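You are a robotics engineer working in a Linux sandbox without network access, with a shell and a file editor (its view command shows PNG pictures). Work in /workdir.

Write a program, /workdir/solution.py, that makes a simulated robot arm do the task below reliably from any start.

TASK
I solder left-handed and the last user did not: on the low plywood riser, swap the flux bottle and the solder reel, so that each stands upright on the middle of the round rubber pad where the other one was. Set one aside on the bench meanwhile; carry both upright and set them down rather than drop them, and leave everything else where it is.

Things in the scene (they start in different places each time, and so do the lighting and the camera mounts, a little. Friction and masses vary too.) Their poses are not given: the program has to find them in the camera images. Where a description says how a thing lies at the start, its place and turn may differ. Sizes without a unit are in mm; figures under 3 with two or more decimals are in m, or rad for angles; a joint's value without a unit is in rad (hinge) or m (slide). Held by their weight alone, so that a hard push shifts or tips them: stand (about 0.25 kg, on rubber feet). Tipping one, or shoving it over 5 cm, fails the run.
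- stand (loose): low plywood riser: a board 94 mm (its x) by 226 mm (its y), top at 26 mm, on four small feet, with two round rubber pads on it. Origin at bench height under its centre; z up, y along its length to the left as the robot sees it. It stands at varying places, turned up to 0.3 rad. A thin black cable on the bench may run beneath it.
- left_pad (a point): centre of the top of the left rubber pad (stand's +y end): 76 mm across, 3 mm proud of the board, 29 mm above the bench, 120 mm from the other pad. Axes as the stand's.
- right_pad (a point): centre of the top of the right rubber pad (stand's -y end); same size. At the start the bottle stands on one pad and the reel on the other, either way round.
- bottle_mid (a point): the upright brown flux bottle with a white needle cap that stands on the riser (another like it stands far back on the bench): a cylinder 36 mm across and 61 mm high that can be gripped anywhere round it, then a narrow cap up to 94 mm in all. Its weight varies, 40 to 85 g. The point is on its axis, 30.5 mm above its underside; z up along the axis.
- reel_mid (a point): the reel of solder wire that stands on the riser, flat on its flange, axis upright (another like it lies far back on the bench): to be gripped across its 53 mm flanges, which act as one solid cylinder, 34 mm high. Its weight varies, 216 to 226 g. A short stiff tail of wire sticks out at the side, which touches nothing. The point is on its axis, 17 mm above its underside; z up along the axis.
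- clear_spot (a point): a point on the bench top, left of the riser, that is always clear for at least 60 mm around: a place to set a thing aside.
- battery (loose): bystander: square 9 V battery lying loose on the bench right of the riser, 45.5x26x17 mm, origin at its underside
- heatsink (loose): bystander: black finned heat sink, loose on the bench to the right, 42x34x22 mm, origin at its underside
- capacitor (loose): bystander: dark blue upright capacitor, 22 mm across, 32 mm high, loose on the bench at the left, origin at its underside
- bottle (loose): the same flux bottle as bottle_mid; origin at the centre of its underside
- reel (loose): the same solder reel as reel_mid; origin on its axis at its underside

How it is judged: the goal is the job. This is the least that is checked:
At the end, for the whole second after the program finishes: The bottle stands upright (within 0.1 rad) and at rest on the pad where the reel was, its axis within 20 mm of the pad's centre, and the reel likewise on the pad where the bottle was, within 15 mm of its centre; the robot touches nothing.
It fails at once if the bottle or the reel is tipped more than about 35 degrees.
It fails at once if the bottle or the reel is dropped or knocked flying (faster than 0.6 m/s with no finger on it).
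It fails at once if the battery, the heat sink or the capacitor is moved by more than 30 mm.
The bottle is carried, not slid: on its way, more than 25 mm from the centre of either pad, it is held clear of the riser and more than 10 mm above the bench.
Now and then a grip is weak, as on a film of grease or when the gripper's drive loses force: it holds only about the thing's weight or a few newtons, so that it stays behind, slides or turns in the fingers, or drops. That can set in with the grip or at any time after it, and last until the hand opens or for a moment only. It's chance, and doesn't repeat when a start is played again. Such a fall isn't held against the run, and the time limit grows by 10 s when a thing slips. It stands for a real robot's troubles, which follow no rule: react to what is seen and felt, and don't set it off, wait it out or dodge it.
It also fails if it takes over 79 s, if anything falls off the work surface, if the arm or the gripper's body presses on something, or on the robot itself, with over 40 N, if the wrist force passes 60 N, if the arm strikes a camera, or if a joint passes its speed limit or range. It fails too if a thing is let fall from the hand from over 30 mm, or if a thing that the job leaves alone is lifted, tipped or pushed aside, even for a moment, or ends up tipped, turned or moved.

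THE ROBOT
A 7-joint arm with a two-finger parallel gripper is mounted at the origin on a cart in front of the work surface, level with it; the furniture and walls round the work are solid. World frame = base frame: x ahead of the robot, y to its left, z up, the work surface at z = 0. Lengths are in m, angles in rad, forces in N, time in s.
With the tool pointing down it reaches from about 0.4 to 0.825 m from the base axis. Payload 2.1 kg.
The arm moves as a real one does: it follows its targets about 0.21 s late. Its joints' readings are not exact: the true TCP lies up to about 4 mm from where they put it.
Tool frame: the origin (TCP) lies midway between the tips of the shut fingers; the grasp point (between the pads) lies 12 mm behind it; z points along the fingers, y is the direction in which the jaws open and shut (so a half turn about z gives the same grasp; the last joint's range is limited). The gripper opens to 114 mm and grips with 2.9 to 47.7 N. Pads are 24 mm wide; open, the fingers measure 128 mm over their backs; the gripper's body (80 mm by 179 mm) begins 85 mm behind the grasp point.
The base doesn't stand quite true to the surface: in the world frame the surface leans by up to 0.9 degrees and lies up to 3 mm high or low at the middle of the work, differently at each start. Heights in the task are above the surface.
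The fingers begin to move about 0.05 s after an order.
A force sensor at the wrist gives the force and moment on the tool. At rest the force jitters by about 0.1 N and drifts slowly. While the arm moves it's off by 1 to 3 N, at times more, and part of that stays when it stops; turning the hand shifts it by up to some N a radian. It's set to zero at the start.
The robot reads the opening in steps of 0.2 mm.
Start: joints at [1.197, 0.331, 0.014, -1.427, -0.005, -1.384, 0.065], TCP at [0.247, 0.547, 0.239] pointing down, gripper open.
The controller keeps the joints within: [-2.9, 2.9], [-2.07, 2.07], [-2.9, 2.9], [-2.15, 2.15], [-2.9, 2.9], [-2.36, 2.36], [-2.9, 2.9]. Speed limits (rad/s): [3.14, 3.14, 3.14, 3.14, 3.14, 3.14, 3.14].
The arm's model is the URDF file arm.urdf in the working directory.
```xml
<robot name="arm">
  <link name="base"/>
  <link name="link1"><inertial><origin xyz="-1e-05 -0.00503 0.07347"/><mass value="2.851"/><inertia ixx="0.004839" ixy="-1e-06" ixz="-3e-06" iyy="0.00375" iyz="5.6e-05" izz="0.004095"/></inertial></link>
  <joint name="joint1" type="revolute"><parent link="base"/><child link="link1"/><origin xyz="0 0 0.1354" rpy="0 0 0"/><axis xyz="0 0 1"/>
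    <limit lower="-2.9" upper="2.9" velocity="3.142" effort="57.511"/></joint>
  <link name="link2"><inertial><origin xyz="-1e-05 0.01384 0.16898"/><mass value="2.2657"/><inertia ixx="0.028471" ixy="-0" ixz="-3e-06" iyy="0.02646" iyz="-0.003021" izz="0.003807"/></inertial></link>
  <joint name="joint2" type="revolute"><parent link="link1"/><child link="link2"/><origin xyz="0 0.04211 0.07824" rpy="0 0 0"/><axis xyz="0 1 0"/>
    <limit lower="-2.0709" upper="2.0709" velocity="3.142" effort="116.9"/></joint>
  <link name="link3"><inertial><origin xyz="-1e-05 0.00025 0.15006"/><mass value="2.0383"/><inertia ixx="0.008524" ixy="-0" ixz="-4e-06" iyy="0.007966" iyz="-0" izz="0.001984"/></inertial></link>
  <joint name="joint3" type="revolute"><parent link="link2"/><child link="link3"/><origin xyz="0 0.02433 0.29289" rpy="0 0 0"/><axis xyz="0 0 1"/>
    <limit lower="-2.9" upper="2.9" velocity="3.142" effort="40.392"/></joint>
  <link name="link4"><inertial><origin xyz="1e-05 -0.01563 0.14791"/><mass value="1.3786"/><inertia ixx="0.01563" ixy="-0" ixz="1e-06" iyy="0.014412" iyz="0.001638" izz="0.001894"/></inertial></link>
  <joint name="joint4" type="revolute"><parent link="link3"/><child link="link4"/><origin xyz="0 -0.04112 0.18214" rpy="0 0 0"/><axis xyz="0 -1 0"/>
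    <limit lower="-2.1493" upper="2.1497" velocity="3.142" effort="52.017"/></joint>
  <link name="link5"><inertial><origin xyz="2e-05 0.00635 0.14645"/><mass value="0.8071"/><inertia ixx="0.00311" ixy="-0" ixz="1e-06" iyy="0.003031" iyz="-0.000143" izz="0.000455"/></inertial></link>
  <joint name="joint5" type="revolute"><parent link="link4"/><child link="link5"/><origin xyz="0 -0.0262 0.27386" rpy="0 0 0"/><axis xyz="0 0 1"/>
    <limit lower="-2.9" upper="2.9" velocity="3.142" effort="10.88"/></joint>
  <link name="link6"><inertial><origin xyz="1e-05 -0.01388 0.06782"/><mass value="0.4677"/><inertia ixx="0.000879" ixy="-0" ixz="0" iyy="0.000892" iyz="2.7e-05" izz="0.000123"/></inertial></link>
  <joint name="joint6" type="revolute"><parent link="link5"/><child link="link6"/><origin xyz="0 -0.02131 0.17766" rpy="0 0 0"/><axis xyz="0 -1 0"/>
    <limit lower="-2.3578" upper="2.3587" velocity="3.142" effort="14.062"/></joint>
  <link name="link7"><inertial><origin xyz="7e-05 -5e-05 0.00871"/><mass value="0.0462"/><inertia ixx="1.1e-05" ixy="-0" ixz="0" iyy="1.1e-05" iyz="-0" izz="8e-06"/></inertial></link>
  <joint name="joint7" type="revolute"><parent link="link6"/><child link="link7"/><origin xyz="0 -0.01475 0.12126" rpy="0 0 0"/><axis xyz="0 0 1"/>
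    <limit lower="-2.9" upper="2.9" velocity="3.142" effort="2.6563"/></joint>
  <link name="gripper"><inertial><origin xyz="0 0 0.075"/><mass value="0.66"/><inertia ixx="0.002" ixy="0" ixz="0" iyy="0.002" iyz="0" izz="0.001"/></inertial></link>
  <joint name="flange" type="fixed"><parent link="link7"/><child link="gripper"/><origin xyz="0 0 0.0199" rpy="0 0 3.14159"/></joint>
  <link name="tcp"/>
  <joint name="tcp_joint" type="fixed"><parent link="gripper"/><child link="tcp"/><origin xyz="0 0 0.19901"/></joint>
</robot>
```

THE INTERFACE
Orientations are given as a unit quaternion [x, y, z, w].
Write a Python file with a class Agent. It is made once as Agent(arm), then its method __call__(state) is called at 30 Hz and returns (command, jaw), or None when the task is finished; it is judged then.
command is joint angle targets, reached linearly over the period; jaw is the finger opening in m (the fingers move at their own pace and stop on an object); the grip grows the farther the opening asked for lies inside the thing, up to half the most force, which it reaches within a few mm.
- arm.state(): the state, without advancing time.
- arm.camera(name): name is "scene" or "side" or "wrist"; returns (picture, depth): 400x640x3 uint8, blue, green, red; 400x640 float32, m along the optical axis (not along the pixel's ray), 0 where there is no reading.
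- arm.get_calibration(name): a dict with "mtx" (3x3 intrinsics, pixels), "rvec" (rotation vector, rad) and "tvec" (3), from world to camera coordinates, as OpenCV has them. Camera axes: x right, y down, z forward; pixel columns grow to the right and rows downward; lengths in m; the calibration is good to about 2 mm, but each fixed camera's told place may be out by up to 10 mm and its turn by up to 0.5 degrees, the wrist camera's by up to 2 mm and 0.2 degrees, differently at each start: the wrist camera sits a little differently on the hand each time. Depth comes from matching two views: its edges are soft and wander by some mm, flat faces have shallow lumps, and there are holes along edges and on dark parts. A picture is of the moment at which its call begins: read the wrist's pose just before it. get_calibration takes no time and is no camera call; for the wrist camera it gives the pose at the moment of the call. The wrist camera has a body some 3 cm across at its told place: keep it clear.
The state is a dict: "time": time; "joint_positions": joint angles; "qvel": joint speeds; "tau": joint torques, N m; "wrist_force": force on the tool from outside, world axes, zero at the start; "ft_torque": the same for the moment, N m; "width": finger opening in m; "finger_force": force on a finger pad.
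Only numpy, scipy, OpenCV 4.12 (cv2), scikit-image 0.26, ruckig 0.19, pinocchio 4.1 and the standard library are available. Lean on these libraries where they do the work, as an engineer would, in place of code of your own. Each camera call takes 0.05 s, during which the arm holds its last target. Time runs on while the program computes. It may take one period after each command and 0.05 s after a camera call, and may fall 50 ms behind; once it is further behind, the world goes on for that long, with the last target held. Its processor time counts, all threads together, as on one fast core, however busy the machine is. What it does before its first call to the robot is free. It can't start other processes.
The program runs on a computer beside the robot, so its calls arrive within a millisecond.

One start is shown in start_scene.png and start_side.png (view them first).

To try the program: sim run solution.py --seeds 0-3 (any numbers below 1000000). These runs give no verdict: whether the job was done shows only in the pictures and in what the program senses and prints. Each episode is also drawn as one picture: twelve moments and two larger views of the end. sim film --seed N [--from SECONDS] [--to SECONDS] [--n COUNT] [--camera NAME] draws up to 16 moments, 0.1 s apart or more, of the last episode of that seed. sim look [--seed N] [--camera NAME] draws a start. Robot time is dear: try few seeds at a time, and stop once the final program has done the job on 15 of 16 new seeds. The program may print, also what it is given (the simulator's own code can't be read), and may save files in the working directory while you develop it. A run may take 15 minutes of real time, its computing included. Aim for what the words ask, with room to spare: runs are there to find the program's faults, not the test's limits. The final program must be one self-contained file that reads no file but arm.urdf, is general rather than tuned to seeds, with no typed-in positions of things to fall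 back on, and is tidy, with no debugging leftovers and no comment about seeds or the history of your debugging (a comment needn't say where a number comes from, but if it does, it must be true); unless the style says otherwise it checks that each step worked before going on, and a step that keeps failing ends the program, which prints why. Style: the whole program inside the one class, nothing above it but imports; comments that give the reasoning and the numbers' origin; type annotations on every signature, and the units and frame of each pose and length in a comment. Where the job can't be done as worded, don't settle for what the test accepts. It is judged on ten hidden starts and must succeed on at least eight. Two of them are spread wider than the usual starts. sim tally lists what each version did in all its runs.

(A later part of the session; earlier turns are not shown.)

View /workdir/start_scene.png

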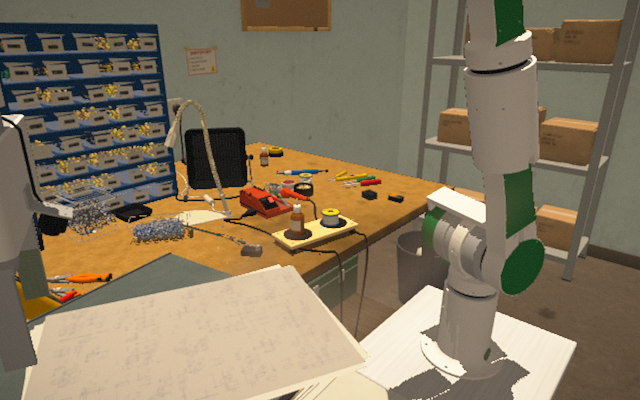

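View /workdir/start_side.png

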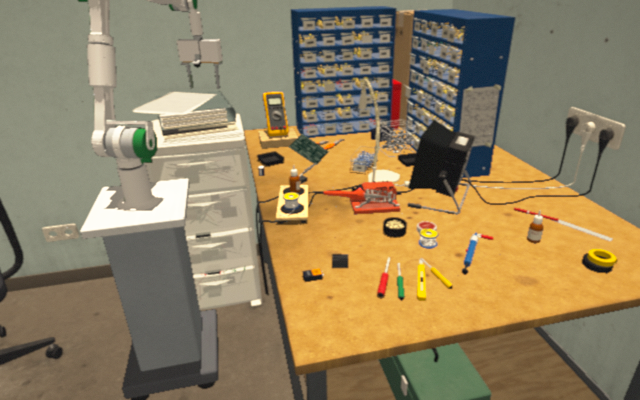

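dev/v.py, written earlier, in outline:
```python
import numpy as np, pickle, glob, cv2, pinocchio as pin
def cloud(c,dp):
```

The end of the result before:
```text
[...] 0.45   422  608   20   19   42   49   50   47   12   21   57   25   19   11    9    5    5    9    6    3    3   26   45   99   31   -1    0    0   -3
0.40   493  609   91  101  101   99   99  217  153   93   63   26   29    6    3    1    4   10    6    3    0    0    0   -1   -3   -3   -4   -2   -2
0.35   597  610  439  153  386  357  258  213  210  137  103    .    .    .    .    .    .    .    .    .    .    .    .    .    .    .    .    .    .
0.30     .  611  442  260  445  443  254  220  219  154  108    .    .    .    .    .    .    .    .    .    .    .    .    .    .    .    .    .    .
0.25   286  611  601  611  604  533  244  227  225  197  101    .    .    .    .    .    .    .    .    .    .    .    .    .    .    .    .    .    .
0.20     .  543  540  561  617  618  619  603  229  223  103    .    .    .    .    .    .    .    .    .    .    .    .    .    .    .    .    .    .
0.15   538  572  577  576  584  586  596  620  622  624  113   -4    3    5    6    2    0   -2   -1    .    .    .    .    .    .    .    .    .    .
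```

```bash
cd /workdir; sim run dev/cap1.py --seeds 0-5; ls pics; cat > dev/v2.py <<'E'
import sys; sys.path.insert(0,'dev')
from v import *
ds=[pickle.load(open(f,'rb')) for f in sorted(glob.glob('data/w_*'))]
d=ds[0]
rows=[]
for c,im,dp in d['views']:
    z=cloud(c,dp)[...,2]; zz=cv2.applyColorMap((np.clip((z+.01)/.13,0,1)*255).astype(np.uint8),cv2.COLORMAP_TURBO);zz[dp==0]=0
    rows.append(np.hstack([im,zz]))
cv2.imwrite('pics/a.png',np.vstack(rows))
cv2.imwrite('pics/b.png',np.vstack([np.hstack([ds[i+j]['views'][1][1] for j in range(2)]) for i in (0,2,4)]))
m=pin.buildModelFromUrdf('arm.urdf');da=m.createData()
for d in ds[:2]:
  for q,(c,_,_) in zip(d['q'],d['views']):
    pin.framesForwardKinematics(m,da,q);T=da.oMf[m.getFrameId('tcp')].homogeneous
    R=cv2.Rodrigues(c['rvec'])[0];C=np.eye(4);C[:3,:3]=R.T;C[:3,3]=-R.T@c['tvec']
    X=np.linalg.inv(T)@C
    print(q,T[:3,3],X[:3,3],cv2.Rodrigues(X[:3,:3])[0].ravel())
E
python dev/v2.py
```

View /workdir/pics/a.png

View /workdir/pics/b.png

```text
seed 0: ran (11.87 s)
  peaks (forces smoothed over 0.04 s; joint_speed as a share of its limit): {'wrist_N': 1.1, 'joint_speed': 0.36}
seed 1: ran (11.87 s)
  peaks (forces smoothed over 0.04 s; joint_speed as a share of its limit): {'wrist_N': 0.82, 'joint_speed': 0.36}
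seed 2: ran (11.87 s)
  peaks (forces smoothed over 0.04 s; joint_speed as a share of its limit): {'wrist_N': 0.91, 'joint_speed': 0.36}
seed 3: ran (11.87 s)
  peaks (forces smoothed over 0.04 s; joint_speed as a share of its limit): {'wrist_N': 0.86, 'joint_speed': 0.37}
seed 4: ran (11.87 s)
  peaks (forces smoothed over 0.04 s; joint_speed as a share of its limit): {'wrist_N': 0.9, 'joint_speed': 0.36}
seed 5: ran (11.87 s)
  peaks (forces smoothed over 0.04 s; joint_speed as a share of its limit): {'wrist_N': 0.98, 'joint_speed': 0.36}
seed 0 drawn, picture: /workdir/pics/film_12_0.png
seed 1 drawn, picture: /workdir/pics/film_12_1.png
seed 2 drawn, picture: /workdir/pics/film_12_2.png
seed 3 drawn, picture: /workdir/pics/film_12_3.png
seed 4 drawn, picture: /workdir/pics/film_12_4.png
seed 5 drawn, picture: /workdir/pics/film_12_5.png
6 run
a.png
film_12_0.png
film_12_1.png
film_12_2.png
film_12_3.png
film_12_4.png
film_12_5.png
t.png
w.png
[-0.3437  0.1243  0.0188 -1.5454 -0.0017 -1.4714 -0.3285] [ 0.4709 -0.1985  0.3   ] [ 0.0729  0.0206 -0.1785] [-0.1973 -0.1971  1.5637]
[-0.4337  0.2117  0.0169 -1.6688 -0.0037 -1.261  -0.416 ] [ 0.47   -0.25    0.2001] [ 0.0729  0.0206 -0.1785] [-0.1973 -0.1971  1.5637]
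[-0.5155  0.2987  0.0169 -1.6752 -0.0054 -1.1677 -0.4972] [ 0.47 -0.3   0.15] [ 0.0729  0.0206 -0.1785] [-0.1973 -0.1971  1.5637]
[-0.0438  0.1318  0.0171 -1.8837 -0.0026 -1.1261 -0.0248] [ 0.47   -0.0502  0.15  ] [ 0.0729  0.0206 -0.1785] [-0.1973 -0.1971  1.5637]
[-0.3439  0.1243  0.0192 -1.5455 -0.0017 -1.4714 -0.3287] [ 0.4709 -0.1984  0.3   ] [ 0.0729  0.0206 -0.1785] [-0.1973 -0.1971  1.5637]
[-0.4339  0.2116  0.0171 -1.6689 -0.0038 -1.261  -0.416 ] [ 0.47   -0.25    0.2001] [ 0.0729  0.0206 -0.1785] [-0.1973 -0.1971  1.5637]
[-0.5157  0.2986  0.0172 -1.6753 -0.0055 -1.1677 -0.4971] [ 0.47 -0.3   0.15] [ 0.0729  0.0206 -0.1785] [-0.1973 -0.1971  1.5637]
[-0.0441  0.1318  0.0174 -1.8838 -0.0026 -1.1263 -0.0248] [ 0.47   -0.0502  0.15  ] [ 0.0729  0.0206 -0.1785] [-0.1973 -0.1971  1.5637]
```

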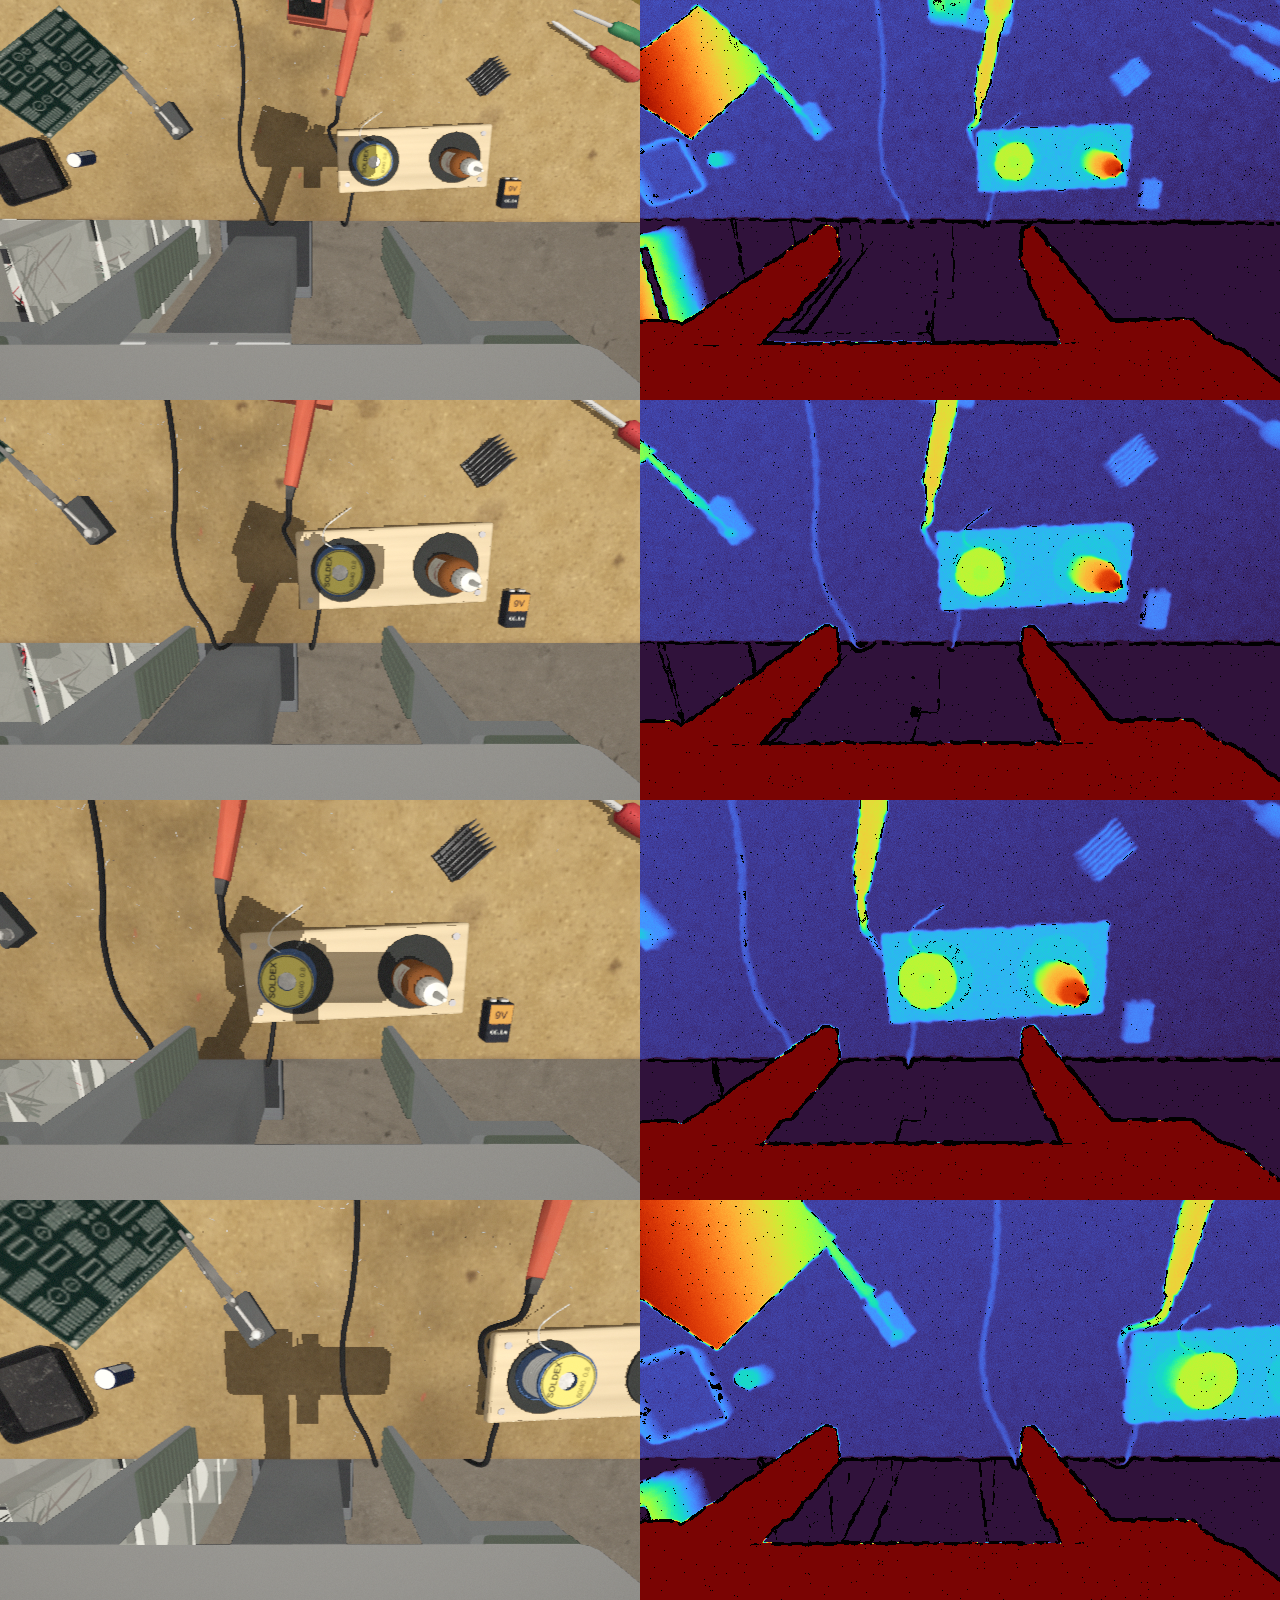

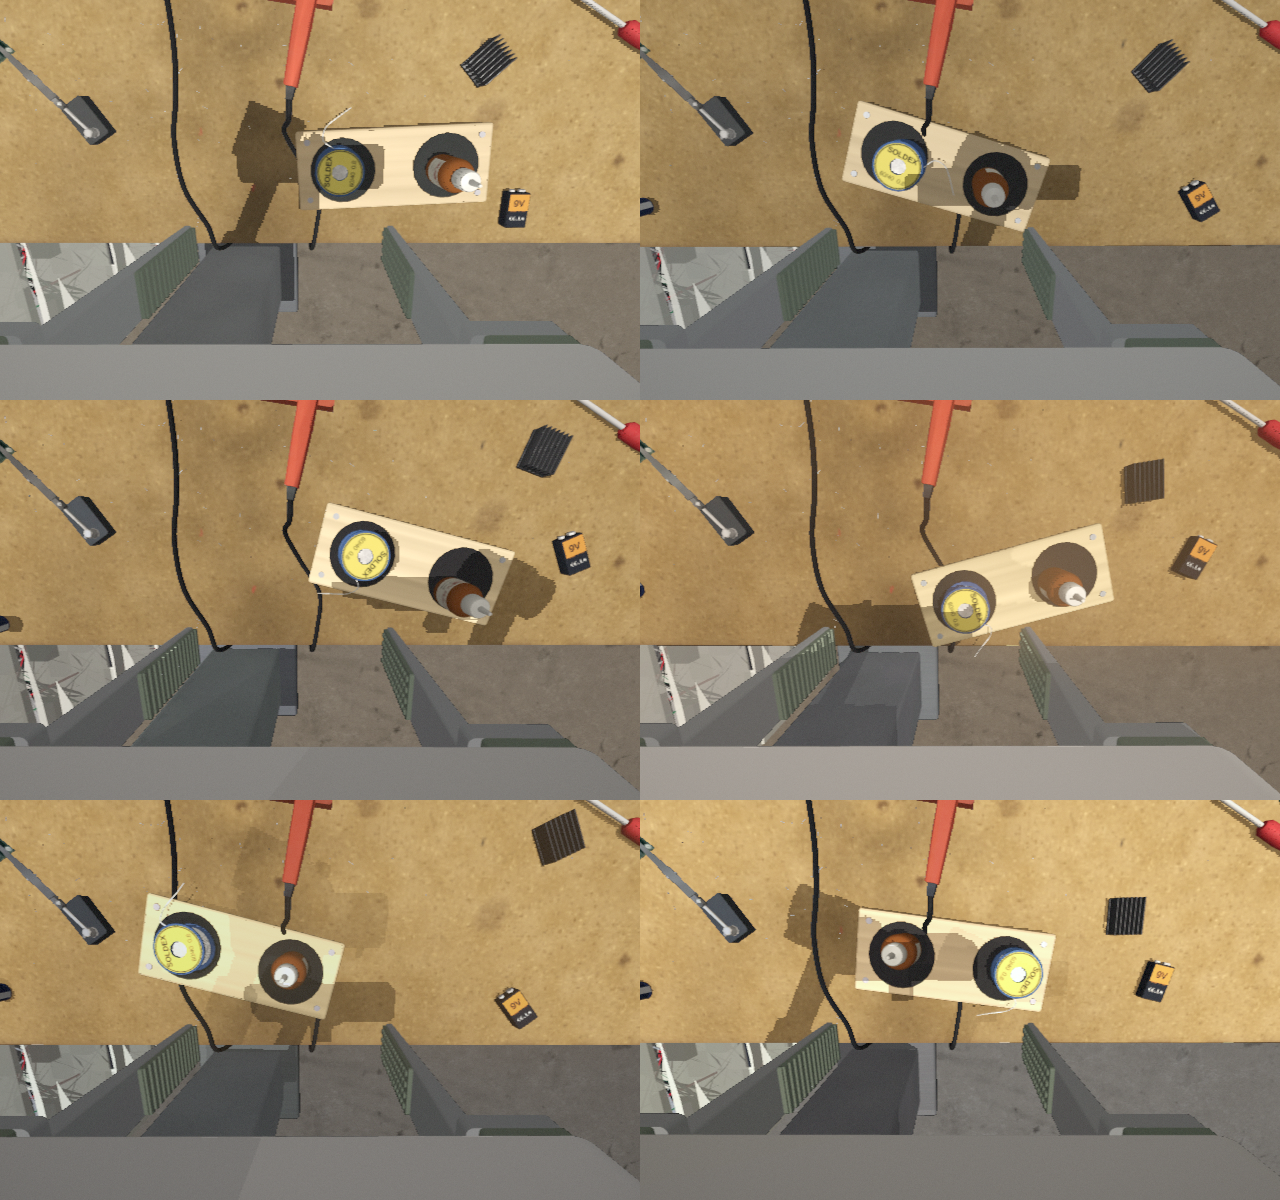

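```bash
cd /workdir; cat > dev/v3.py <<'E'
import sys; sys.path.insert(0,'dev')
from v import *
ds=[pickle.load(open(f,'rb')) for f in sorted(glob.glob('data/w_*'))]
rows=[]
for d in ds:
    rows.append(np.hstack([cv2.resize(top([v],x0=.35,x1=.75,y0=-.6,y1=.2,res=r,zlo=-.01,zhi=.12,zmax=.15)[1],(480,240),interpolation=0) for v,r in ((d['scene'],.005),(d['side'],.005),(d['views'][0],.002))]))
cv2.imwrite('pics/a.png',np.vstack(rows))
m=pin.buildModelFromUrdf('arm.urdf');da=m.createData()
def fk(q):
    pin.framesForwardKinematics(m,da,q);return da.oMf[m.getFrameId('tcp')].homogeneous.copy()
for st,q in ds[0]['log'][125:200:2]:
    print('%.2f'%st['time'],fk(q)[:3,3],(fk(st['joint_positions'])-fk(q))[:3,3]*1000,st['wrist_force'],st['finger_force'])
# gripper shape in tool frame
d=ds[0];c,im,dp=d['views'][0];T=fk(d['q'][0]);P=(cloud(c,dp)[dp>0]-T[:3,3])@T[:3,:3]
for z in np.arange(.01,-.12,-.005):
    Q=P[(abs(P[:,2]-z)<.0025)&(P[:,1]<0)&(P[:,1]>-.12)]
    if len(Q)>5: print('%.3f'%z,np.percentile(Q[:,0],[2,98]),np.percentile(Q[:,1],[1,99]))
E
python dev/v3.py
```

View /workdir/pics/a.png

View /workdir/pics/film_12_0.png

```text
4.27 [ 0.47 -0.2   0.3 ] [1.4684 2.4261 0.0925] [ 0.442  -0.5539 -0.3983] 0.0
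4.33 [ 0.47 -0.2   0.3 ] [1.2363 2.0686 0.071 ] [-0.4488 -1.2412 -0.6262] 0.0
4.40 [ 0.47 -0.2   0.3 ] [1.0935 1.8895 0.0512] [-0.1962 -0.9941 -0.1719] 0.0
4.47 [ 0.47 -0.2   0.3 ] [0.8939 1.5312 0.058 ] [-0.1811 -0.815  -0.092 ] 0.0
4.58 [ 0.47   -0.2002  0.2996] [0.4251 0.9163 0.4637] [-0.1777 -0.9282 -0.0515] 0.0
4.65 [ 0.4702 -0.2009  0.2983] [0.1346 1.3377 1.7845] [-0.1078 -0.6354 -0.1765] 0.0
4.72 [ 0.4705 -0.2023  0.2957] [-0.342   2.4786  4.3282] [-0.1568 -0.5066 -0.2857] 0.0
4.78 [ 0.4709 -0.2044  0.2916] [-0.859   4.2535  8.0175] [-0.1028 -0.9328 -0.2774] 0.0
4.85 [ 0.4715 -0.2073  0.286 ] [-1.282   6.4362 12.8367] [-0.1999 -0.0963 -0.6571] 0.0
4.92 [ 0.472  -0.2109  0.279 ] [-1.6403  8.7271 18.0644] [-0.2325 -0.4806 -0.5264] 0.0
4.98 [ 0.4725 -0.2151  0.2709] [-1.691  10.9705 22.5078] [-0.3971 -0.5115 -0.5847] 0.0
5.05 [ 0.4728 -0.2197  0.2619] [-1.5213 12.9639 26.2483] [ 0.3779 -1.1281 -0.5138] 0.0
5.12 [ 0.473  -0.2245  0.2523] [-1.1057 14.4903 29.1681] [ 0.7789 -1.2823 -0.2437] 0.0
5.18 [ 0.4729 -0.2293  0.2427] [-0.5637 15.4734 31.1045] [-0.2431 -1.3256 -0.1014] 0.0
5.25 [ 0.4726 -0.2339  0.2335] [ 0.0426 15.8243 31.9086] [ 0.4573 -2.0956  0.1444] 0.0
5.32 [ 0.4722 -0.2381  0.2248] [ 0.6514 15.5333 31.5177] [ 0.8705 -1.7064  0.1703] 0.0
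5.38 [ 0.4717 -0.2418  0.2173] [ 1.147  14.627  29.9306] [ 1.0769 -0.9216  0.2013] 0.0
5.45 [ 0.4712 -0.2448  0.211 ] [ 1.4702 13.1906 27.2358] [ 0.6756 -1.1081  0.2608] 0.0
5.52 [ 0.4707 -0.2471  0.2062] [ 1.5742 11.3293 23.6116] [-0.1378 -0.8178 -0.9582] 0.0
5.58 [ 0.4703 -0.2487  0.2028] [ 1.4696  9.1921 19.3338] [ 0.3456 -0.9532 -0.6405] 0.0
5.65 [ 0.4701 -0.2496  0.2009] [ 1.199   6.9586 14.7422] [ 0.483  -0.6565  0.1519] 0.0
5.72 [ 0.47   -0.2499  0.2001] [ 0.8389  4.7909 10.2924] [-0.113  -0.0386  0.4168] 0.0
5.78 [ 0.47 -0.25  0.2 ] [0.4646 2.9177 6.5017] [ 0.2197 -1.3717 -0.63  ] 0.0
5.85 [ 0.47 -0.25  0.2 ] [0.1919 1.5753 3.8495] [-0.1608 -0.9653 -0.5913] 0.0
5.92 [ 0.47 -0.25  0.2 ] [0.0875 0.8037 2.2399] [-0.6552 -0.6004 -0.8107] 0.0
5.98 [ 0.47 -0.25  0.2 ] [0.0696 0.396  1.3283] [-0.0598 -0.6409 -0.3149] 0.0
6.05 [ 0.47 -0.25  0.2 ] [0.1    0.2299 0.8251] [-0.1182 -0.7174 -0.1936] 0.0
6.12 [ 0.47 -0.25  0.2 ] [0.1958 0.3028 0.5306] [ 0.11   -0.5457 -0.2764] 0.0
6.18 [ 0.47 -0.25  0.2 ] [0.1342 0.1657 0.3568] [ 0.1707 -0.6322 -0.133 ] 0.0
6.25 [ 0.47 -0.25  0.2 ] [0.131  0.1495 0.2438] [-0.0833 -0.6412 -0.0613] 0.0
6.32 [ 0.47 -0.25  0.2 ] [0.0888 0.0903 0.1684] [ 0.072  -0.5297 -0.1508] 0.0
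6.38 [ 0.47 -0.25  0.2 ] [0.0626 0.0604 0.1123] [ 0.2054 -0.5716 -0.1617] 0.0
6.45 [ 0.47 -0.25  0.2 ] [0.0318 0.0228 0.0772] [ 0.0305 -0.6231 -0.0226] 0.0
6.57 [ 0.47   -0.2501  0.1999] [-0.0055  0.0431  0.105 ] [ 0.1087 -0.421   0.0805] 0.0
6.63 [ 0.47   -0.2505  0.1996] [-0.0591  0.4224  0.4763] [ 0.2935 -0.3175  0.004 ] 0.0
6.70 [ 0.4701 -0.2514  0.1986] [-0.1388  1.3481  1.3854] [ 0.035  -0.4171  0.1481] 0.0
6.77 [ 0.4703 -0.2531  0.197 ] [-0.2453  2.8436  2.8556] [ 0.2815 -0.2548  0.0728] 0.0
6.83 [ 0.4704 -0.2555  0.1946] [-0.3719  4.7643  4.7911] [-0.388  -0.5255 -0.2034] 0.0
0.010 [-0.0801  0.006 ] [-0.0928 -0.0321]
0.005 [-0.0557  0.0088] [-0.0774 -0.0339]
0.000 [-0.0744  0.0094] [-0.1017 -0.0369]
-0.005 [-0.0551  0.0112] [-0.083  -0.0448]
-0.010 [-0.0224  0.0115] [-0.0865 -0.0552]
-0.015 [-0.0193  0.0111] [-0.081  -0.0552]
-0.020 [-0.018   0.0118] [-0.0834 -0.0526]
-0.025 [-0.0116  0.0118] [-0.0734 -0.0552]
-0.030 [-0.0367  0.0118] [-0.0896 -0.0552]
-0.035 [-0.0168  0.0122] [-0.09  -0.055]
-0.040 [-0.022  0.012] [-0.0932 -0.0551]
-0.045 [-0.0161  0.0119] [-0.0742 -0.0552]
-0.050 [-0.0144  0.012 ] [-0.0885 -0.0552]
-0.055 [-0.0138  0.0121] [-0.0837 -0.0551]
-0.060 [-0.012  0.012] [-0.0702 -0.0554]
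-0.065 [-0.0102  0.0119] [-0.0811 -0.0576]
-0.070 [-0.0108  0.0122] [-0.0716 -0.0577]
-0.075 [-0.0097  0.0122] [-0.0717 -0.0577]
-0.080 [-0.0076  0.0122] [-0.0693 -0.0574]
-0.085 [-0.0043  0.0121] [-0.0839 -0.0265]
-0.090 [-0.0004  0.0123] [-0.0722 -0.016 ]
-0.095 [0.0031 0.0125] [-0.0686 -0.0218]
-0.100 [0.007  0.0164] [-0.0734 -0.0073]
-0.105 [0.0113 0.0192] [-0.0686 -0.0148]
-0.110 [0.0145 0.019 ] [-0.065  -0.0074]
-0.115 [0.0183 0.022 ] [-0.0579 -0.0012]
```

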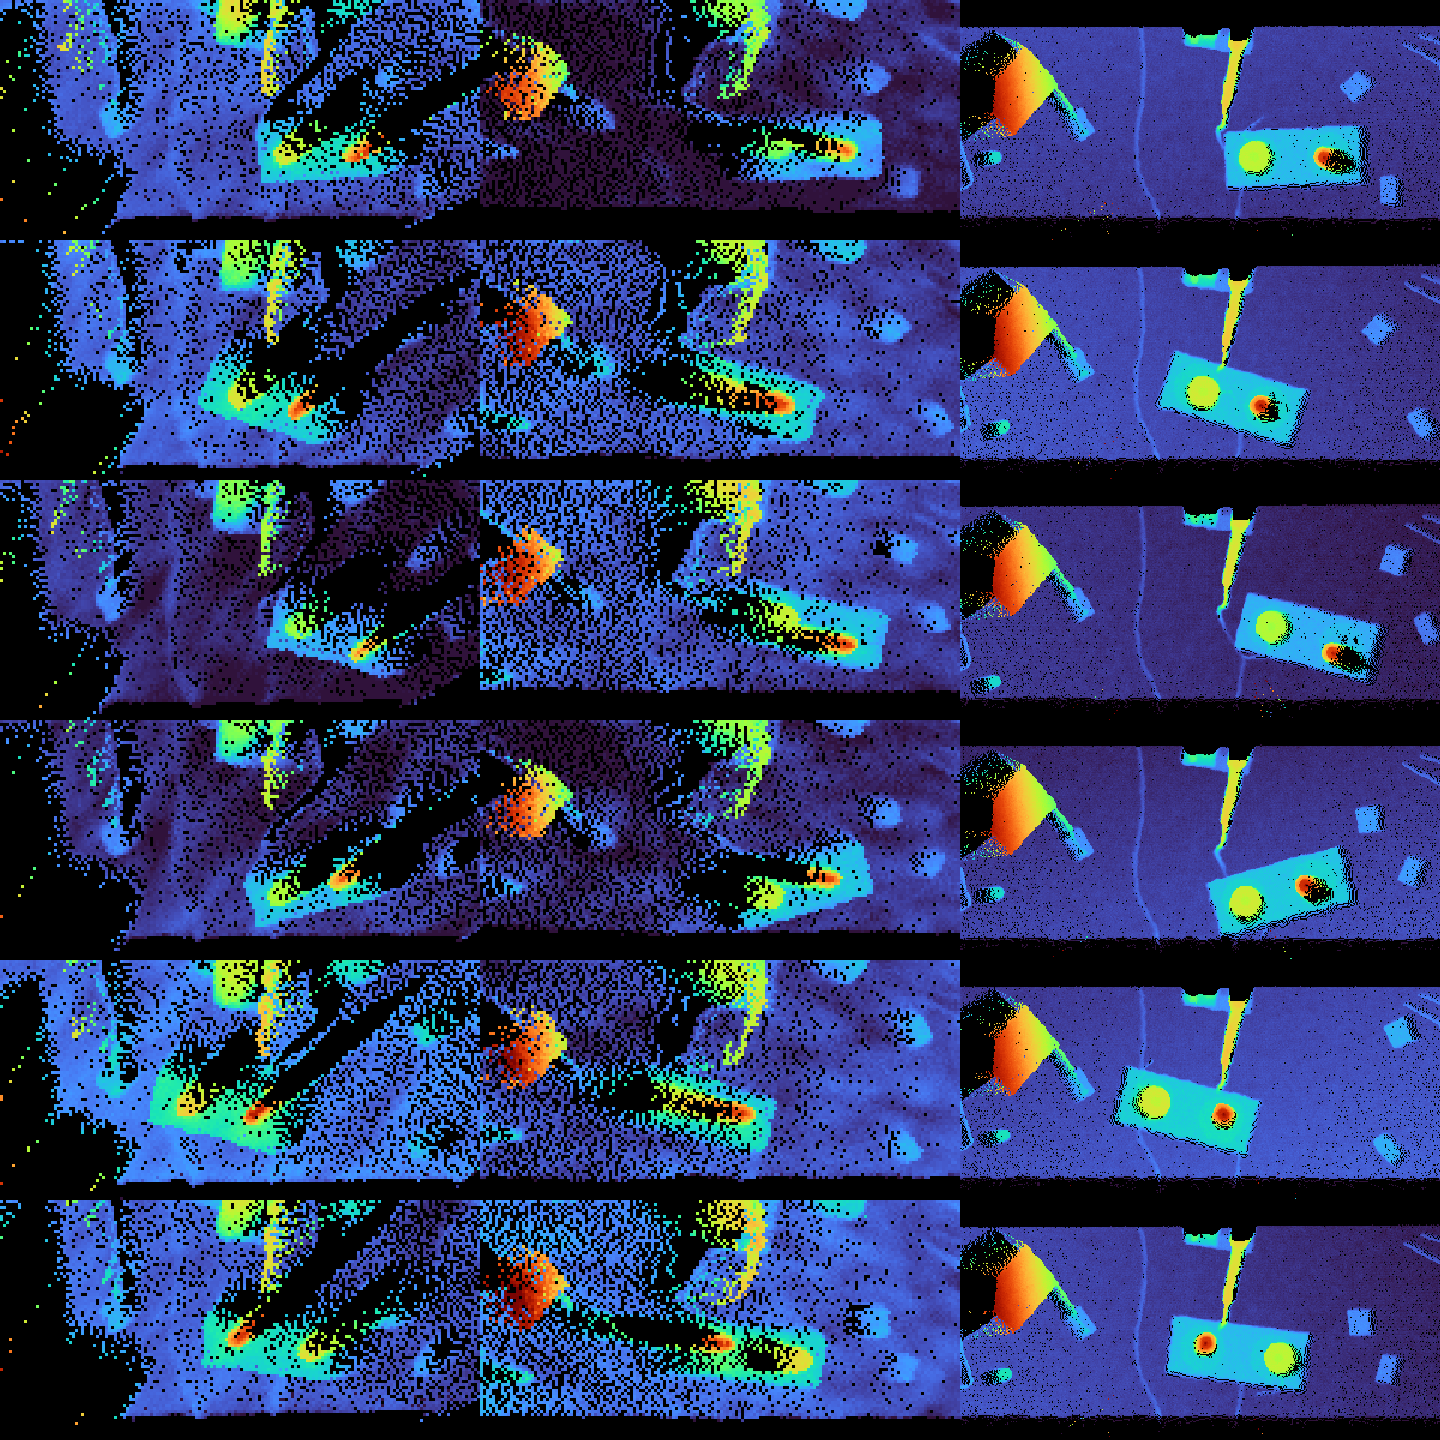

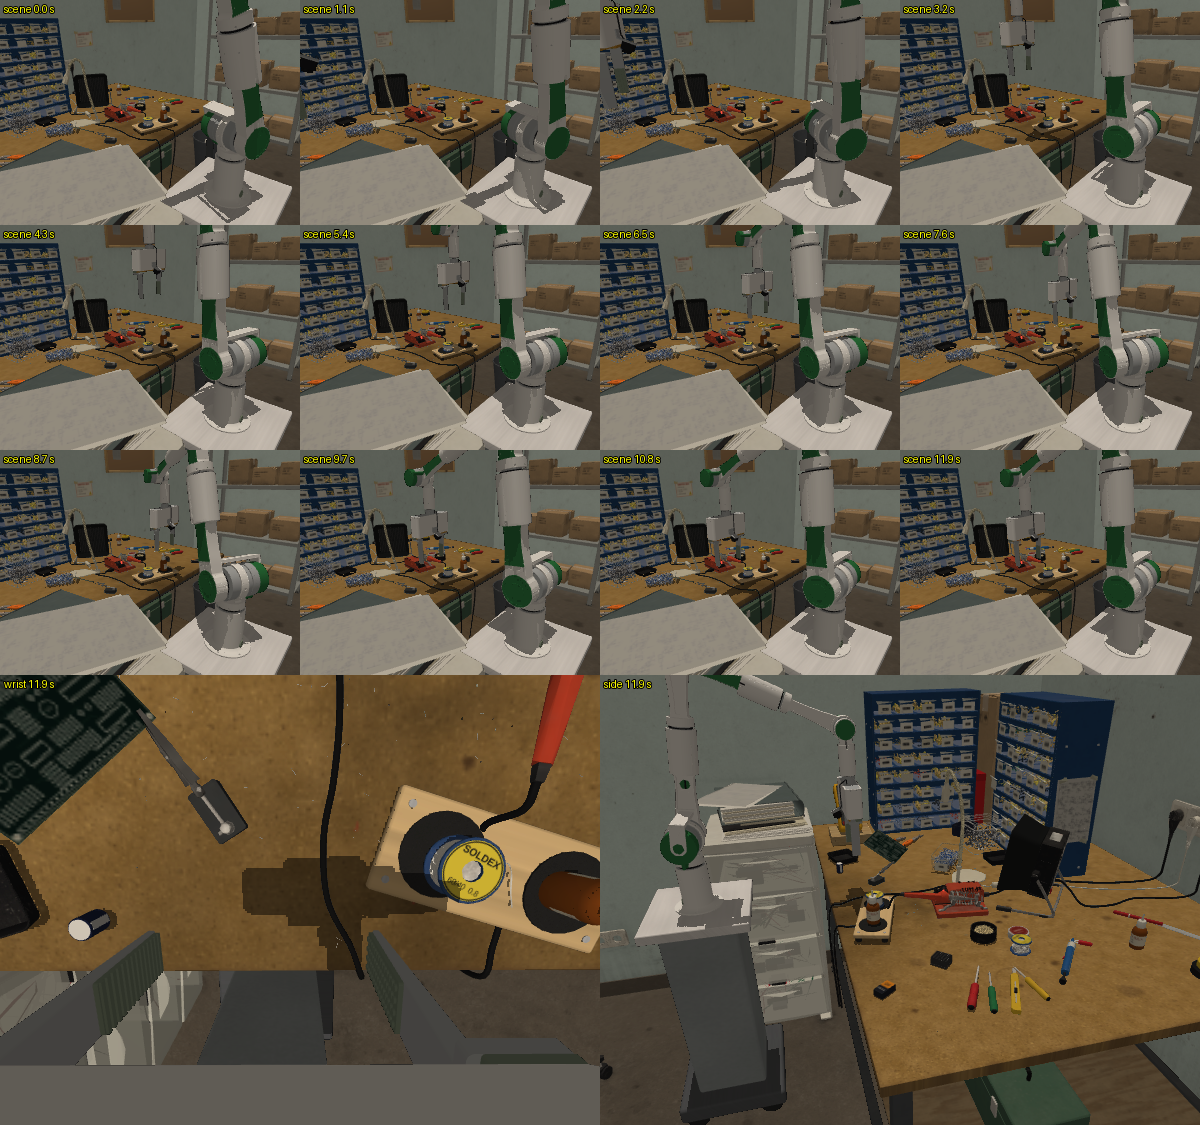

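```bash
cd /workdir; cat > dev/v4.py <<'E'
import sys; sys.path.insert(0,'dev')
from v import *
ds=[pickle.load(open(f,'rb')) for f in sorted(glob.glob('data/w_*'))]
def plane(P):
    Q=P[abs(P[:,2])<.02]
    for t in (.02,.006,.003,.002):
        A=np.c_[Q[:,:2]-[.5,-.25],np.ones(len(Q))]
        c=np.linalg.lstsq(A,Q[:,2],rcond=None)[0] if t==.02 else np.linalg.lstsq(A[m],Q[m,2],rcond=None)[0]
        r=Q[:,2]-A@c; m=abs(r-np.median(r))<min(t,.006)
    return c,r[m].std()
ims=[]
for i,d in enumerate(ds):
    for j,(c,im,dp) in enumerate(d['views']):
        P=cloud(c,dp)[:225][dp[:225]>0]; pl,sd=plane(P); P[:,2]-=np.c_[P[:,:2]-[.5,-.25],np.ones(len(P))]@pl
        w=P[(P[:,0]<.535)&(P[:,1]<-.05)]
        b=w[(w[:,2]>.1)&(w[:,2]<.13)]
        r=w[(abs(w[:,2]-.063)<.004)]
        if len(b): r=r[np.hypot(*(r[:,:2]-b[:,:2].mean(0)).T)>.07]
        print(i,j,pl*1000,'%.2f'%(sd*1000),'board %.1f'%(1000*np.median(w[abs(w[:,2]-.026)<.004,2])),b.mean(0) if len(b) else None,np.median(r,0))
        if i in(0,4,5) and j in (1,2):
            for cc in (np.median(b,0),np.median(r,0)):
                I=np.zeros((480,240),np.uint8);rr=np.hypot(*(P[:,:2]-cc[:2]).T);m=(rr<.059)&(P[:,2]>.02)&(P[:,2]<.139)
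                I[::40]=60;I[:,::40]=60
                I[(479-(P[m,2]-.019)*4000).astype(int).clip(0),(rr[m]*4000).astype(int)]=255; ims.append(I)
cv2.imwrite('pics/a.png',np.vstack([np.hstack(ims[0::2]),np.hstack(ims[1::2])]))
cv2.imwrite('pics/b.png',cv2.resize(ds[4]['views'][2][1][100:260,0:320],None,fx=4,fy=4,interpolation=cv2.INTER_CUBIC))
E
python dev/v4.py
```

View /workdir/pics/a.png

```text
0 0 [ 6.7372  3.5598 -3.1348] 0.87 board 26.6 [ 0.488  -0.4047  0.1055] [ 0.4907 -0.2896  0.0632]
0 1 [ 6.6086  3.9736 -3.6936] 0.79 board 26.5 [ 0.4893 -0.4049  0.1059] [ 0.4908 -0.2894  0.0633]
0 2 [ 6.5608  4.6901 -3.9337] 0.76 board 26.6 [ 0.49   -0.4051  0.106 ] [ 0.4915 -0.2892  0.0634]
0 3 [ 6.8633  2.7272 -3.25  ] 0.80 board 26.5 None [ 0.4912 -0.288   0.0634]
1 0 [-8.2847  8.9769 -1.4262] 0.87 board 26.7 [ 0.4757 -0.2999  0.1067] [ 0.4987 -0.2053  0.0636]
1 1 [-8.1088  9.4591 -1.1239] 0.79 board 26.8 [ 0.4764 -0.299   0.1068] [ 0.4983 -0.2045  0.0639]
1 2 [-8.17   10.0035 -0.881 ] 0.75 board 26.8 [ 0.4773 -0.3001  0.1072] [ 0.4983 -0.204   0.064 ]
1 3 [-7.9332  8.0065 -0.4691] 0.80 board 27.0 [ 0.4763 -0.2978  0.1059] [ 0.4985 -0.2058  0.0639]
2 0 [-4.8198  6.6734 -5.7823] 0.88 board 26.7 [ 0.4631 -0.4189  0.1064] [ 0.5076 -0.3174  0.0636]
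2 1 [-4.6142  7.1492 -5.6506] 0.79 board 26.8 [ 0.4637 -0.4175  0.1065] [ 0.5081 -0.3159  0.0639]
2 2 [-4.7741  7.753  -5.6093] 0.76 board 26.7 [ 0.4678 -0.4173  0.105 ] [ 0.5081 -0.3153  0.064 ]
2 3 [-4.3287  5.8436 -4.1669] 0.79 board 26.8 None [ 0.508  -0.3163  0.064 ]
3 0 [-20.6659  -2.256   -2.0231] 0.87 board 26.6 [ 0.4761 -0.3731  0.1062] [ 0.449  -0.2748  0.0637]
3 1 [-20.6259  -1.7747  -2.1754] 0.79 board 26.7 [ 0.4767 -0.3729  0.1067] [ 0.453  -0.274   0.0637]
3 2 [-20.6668  -1.1635  -2.2141] 0.75 board 26.7 [ 0.4781 -0.373   0.1068] [ 0.4614 -0.2744  0.0638]
3 3 [-20.5697  -3.1802  -1.3128] 0.79 board 26.7 None [ 0.4611 -0.274   0.0637]
4 0 [-17.1545  -4.1378   1.2772] 0.87 board 26.6 [ 0.494  -0.2381  0.1055] [ 0.5134 -0.1257  0.0631]
4 1 [-16.8483  -3.6605   0.649 ] 0.78 board 26.6 [ 0.4949 -0.2382  0.106 ] [ 0.5142 -0.1258  0.0633]
4 2 [-17.1658  -3.0412   0.3791] 0.75 board 26.5 [ 0.4951 -0.24    0.1062] [ 0.5148 -0.1257  0.0634]
4 3 [-17.3016  -5.1058   1.3447] 0.80 board 26.6 [ 0.495  -0.2335  0.106 ] [ 0.5147 -0.1246  0.0633]
5 0 [-7.327  10.4335 -3.191 ] 0.88 board 26.8 [ 0.5128 -0.2098  0.1062] [ 0.4886 -0.3305  0.0635]
5 1 [-7.4235 10.8984 -3.6435] 0.79 board 26.7 [ 0.514  -0.2095  0.106 ] [ 0.4884 -0.3302  0.0635]
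5 2 [-7.6334 11.5463 -3.869 ] 0.76 board 26.6 [ 0.5136 -0.2116  0.1065] [ 0.4889 -0.3297  0.0635]
5 3 [-7.3987  9.5193 -2.7187] 0.80 board 26.9 [ 0.5133 -0.205   0.1062] [ 0.4885 -0.3287  0.0636]
```

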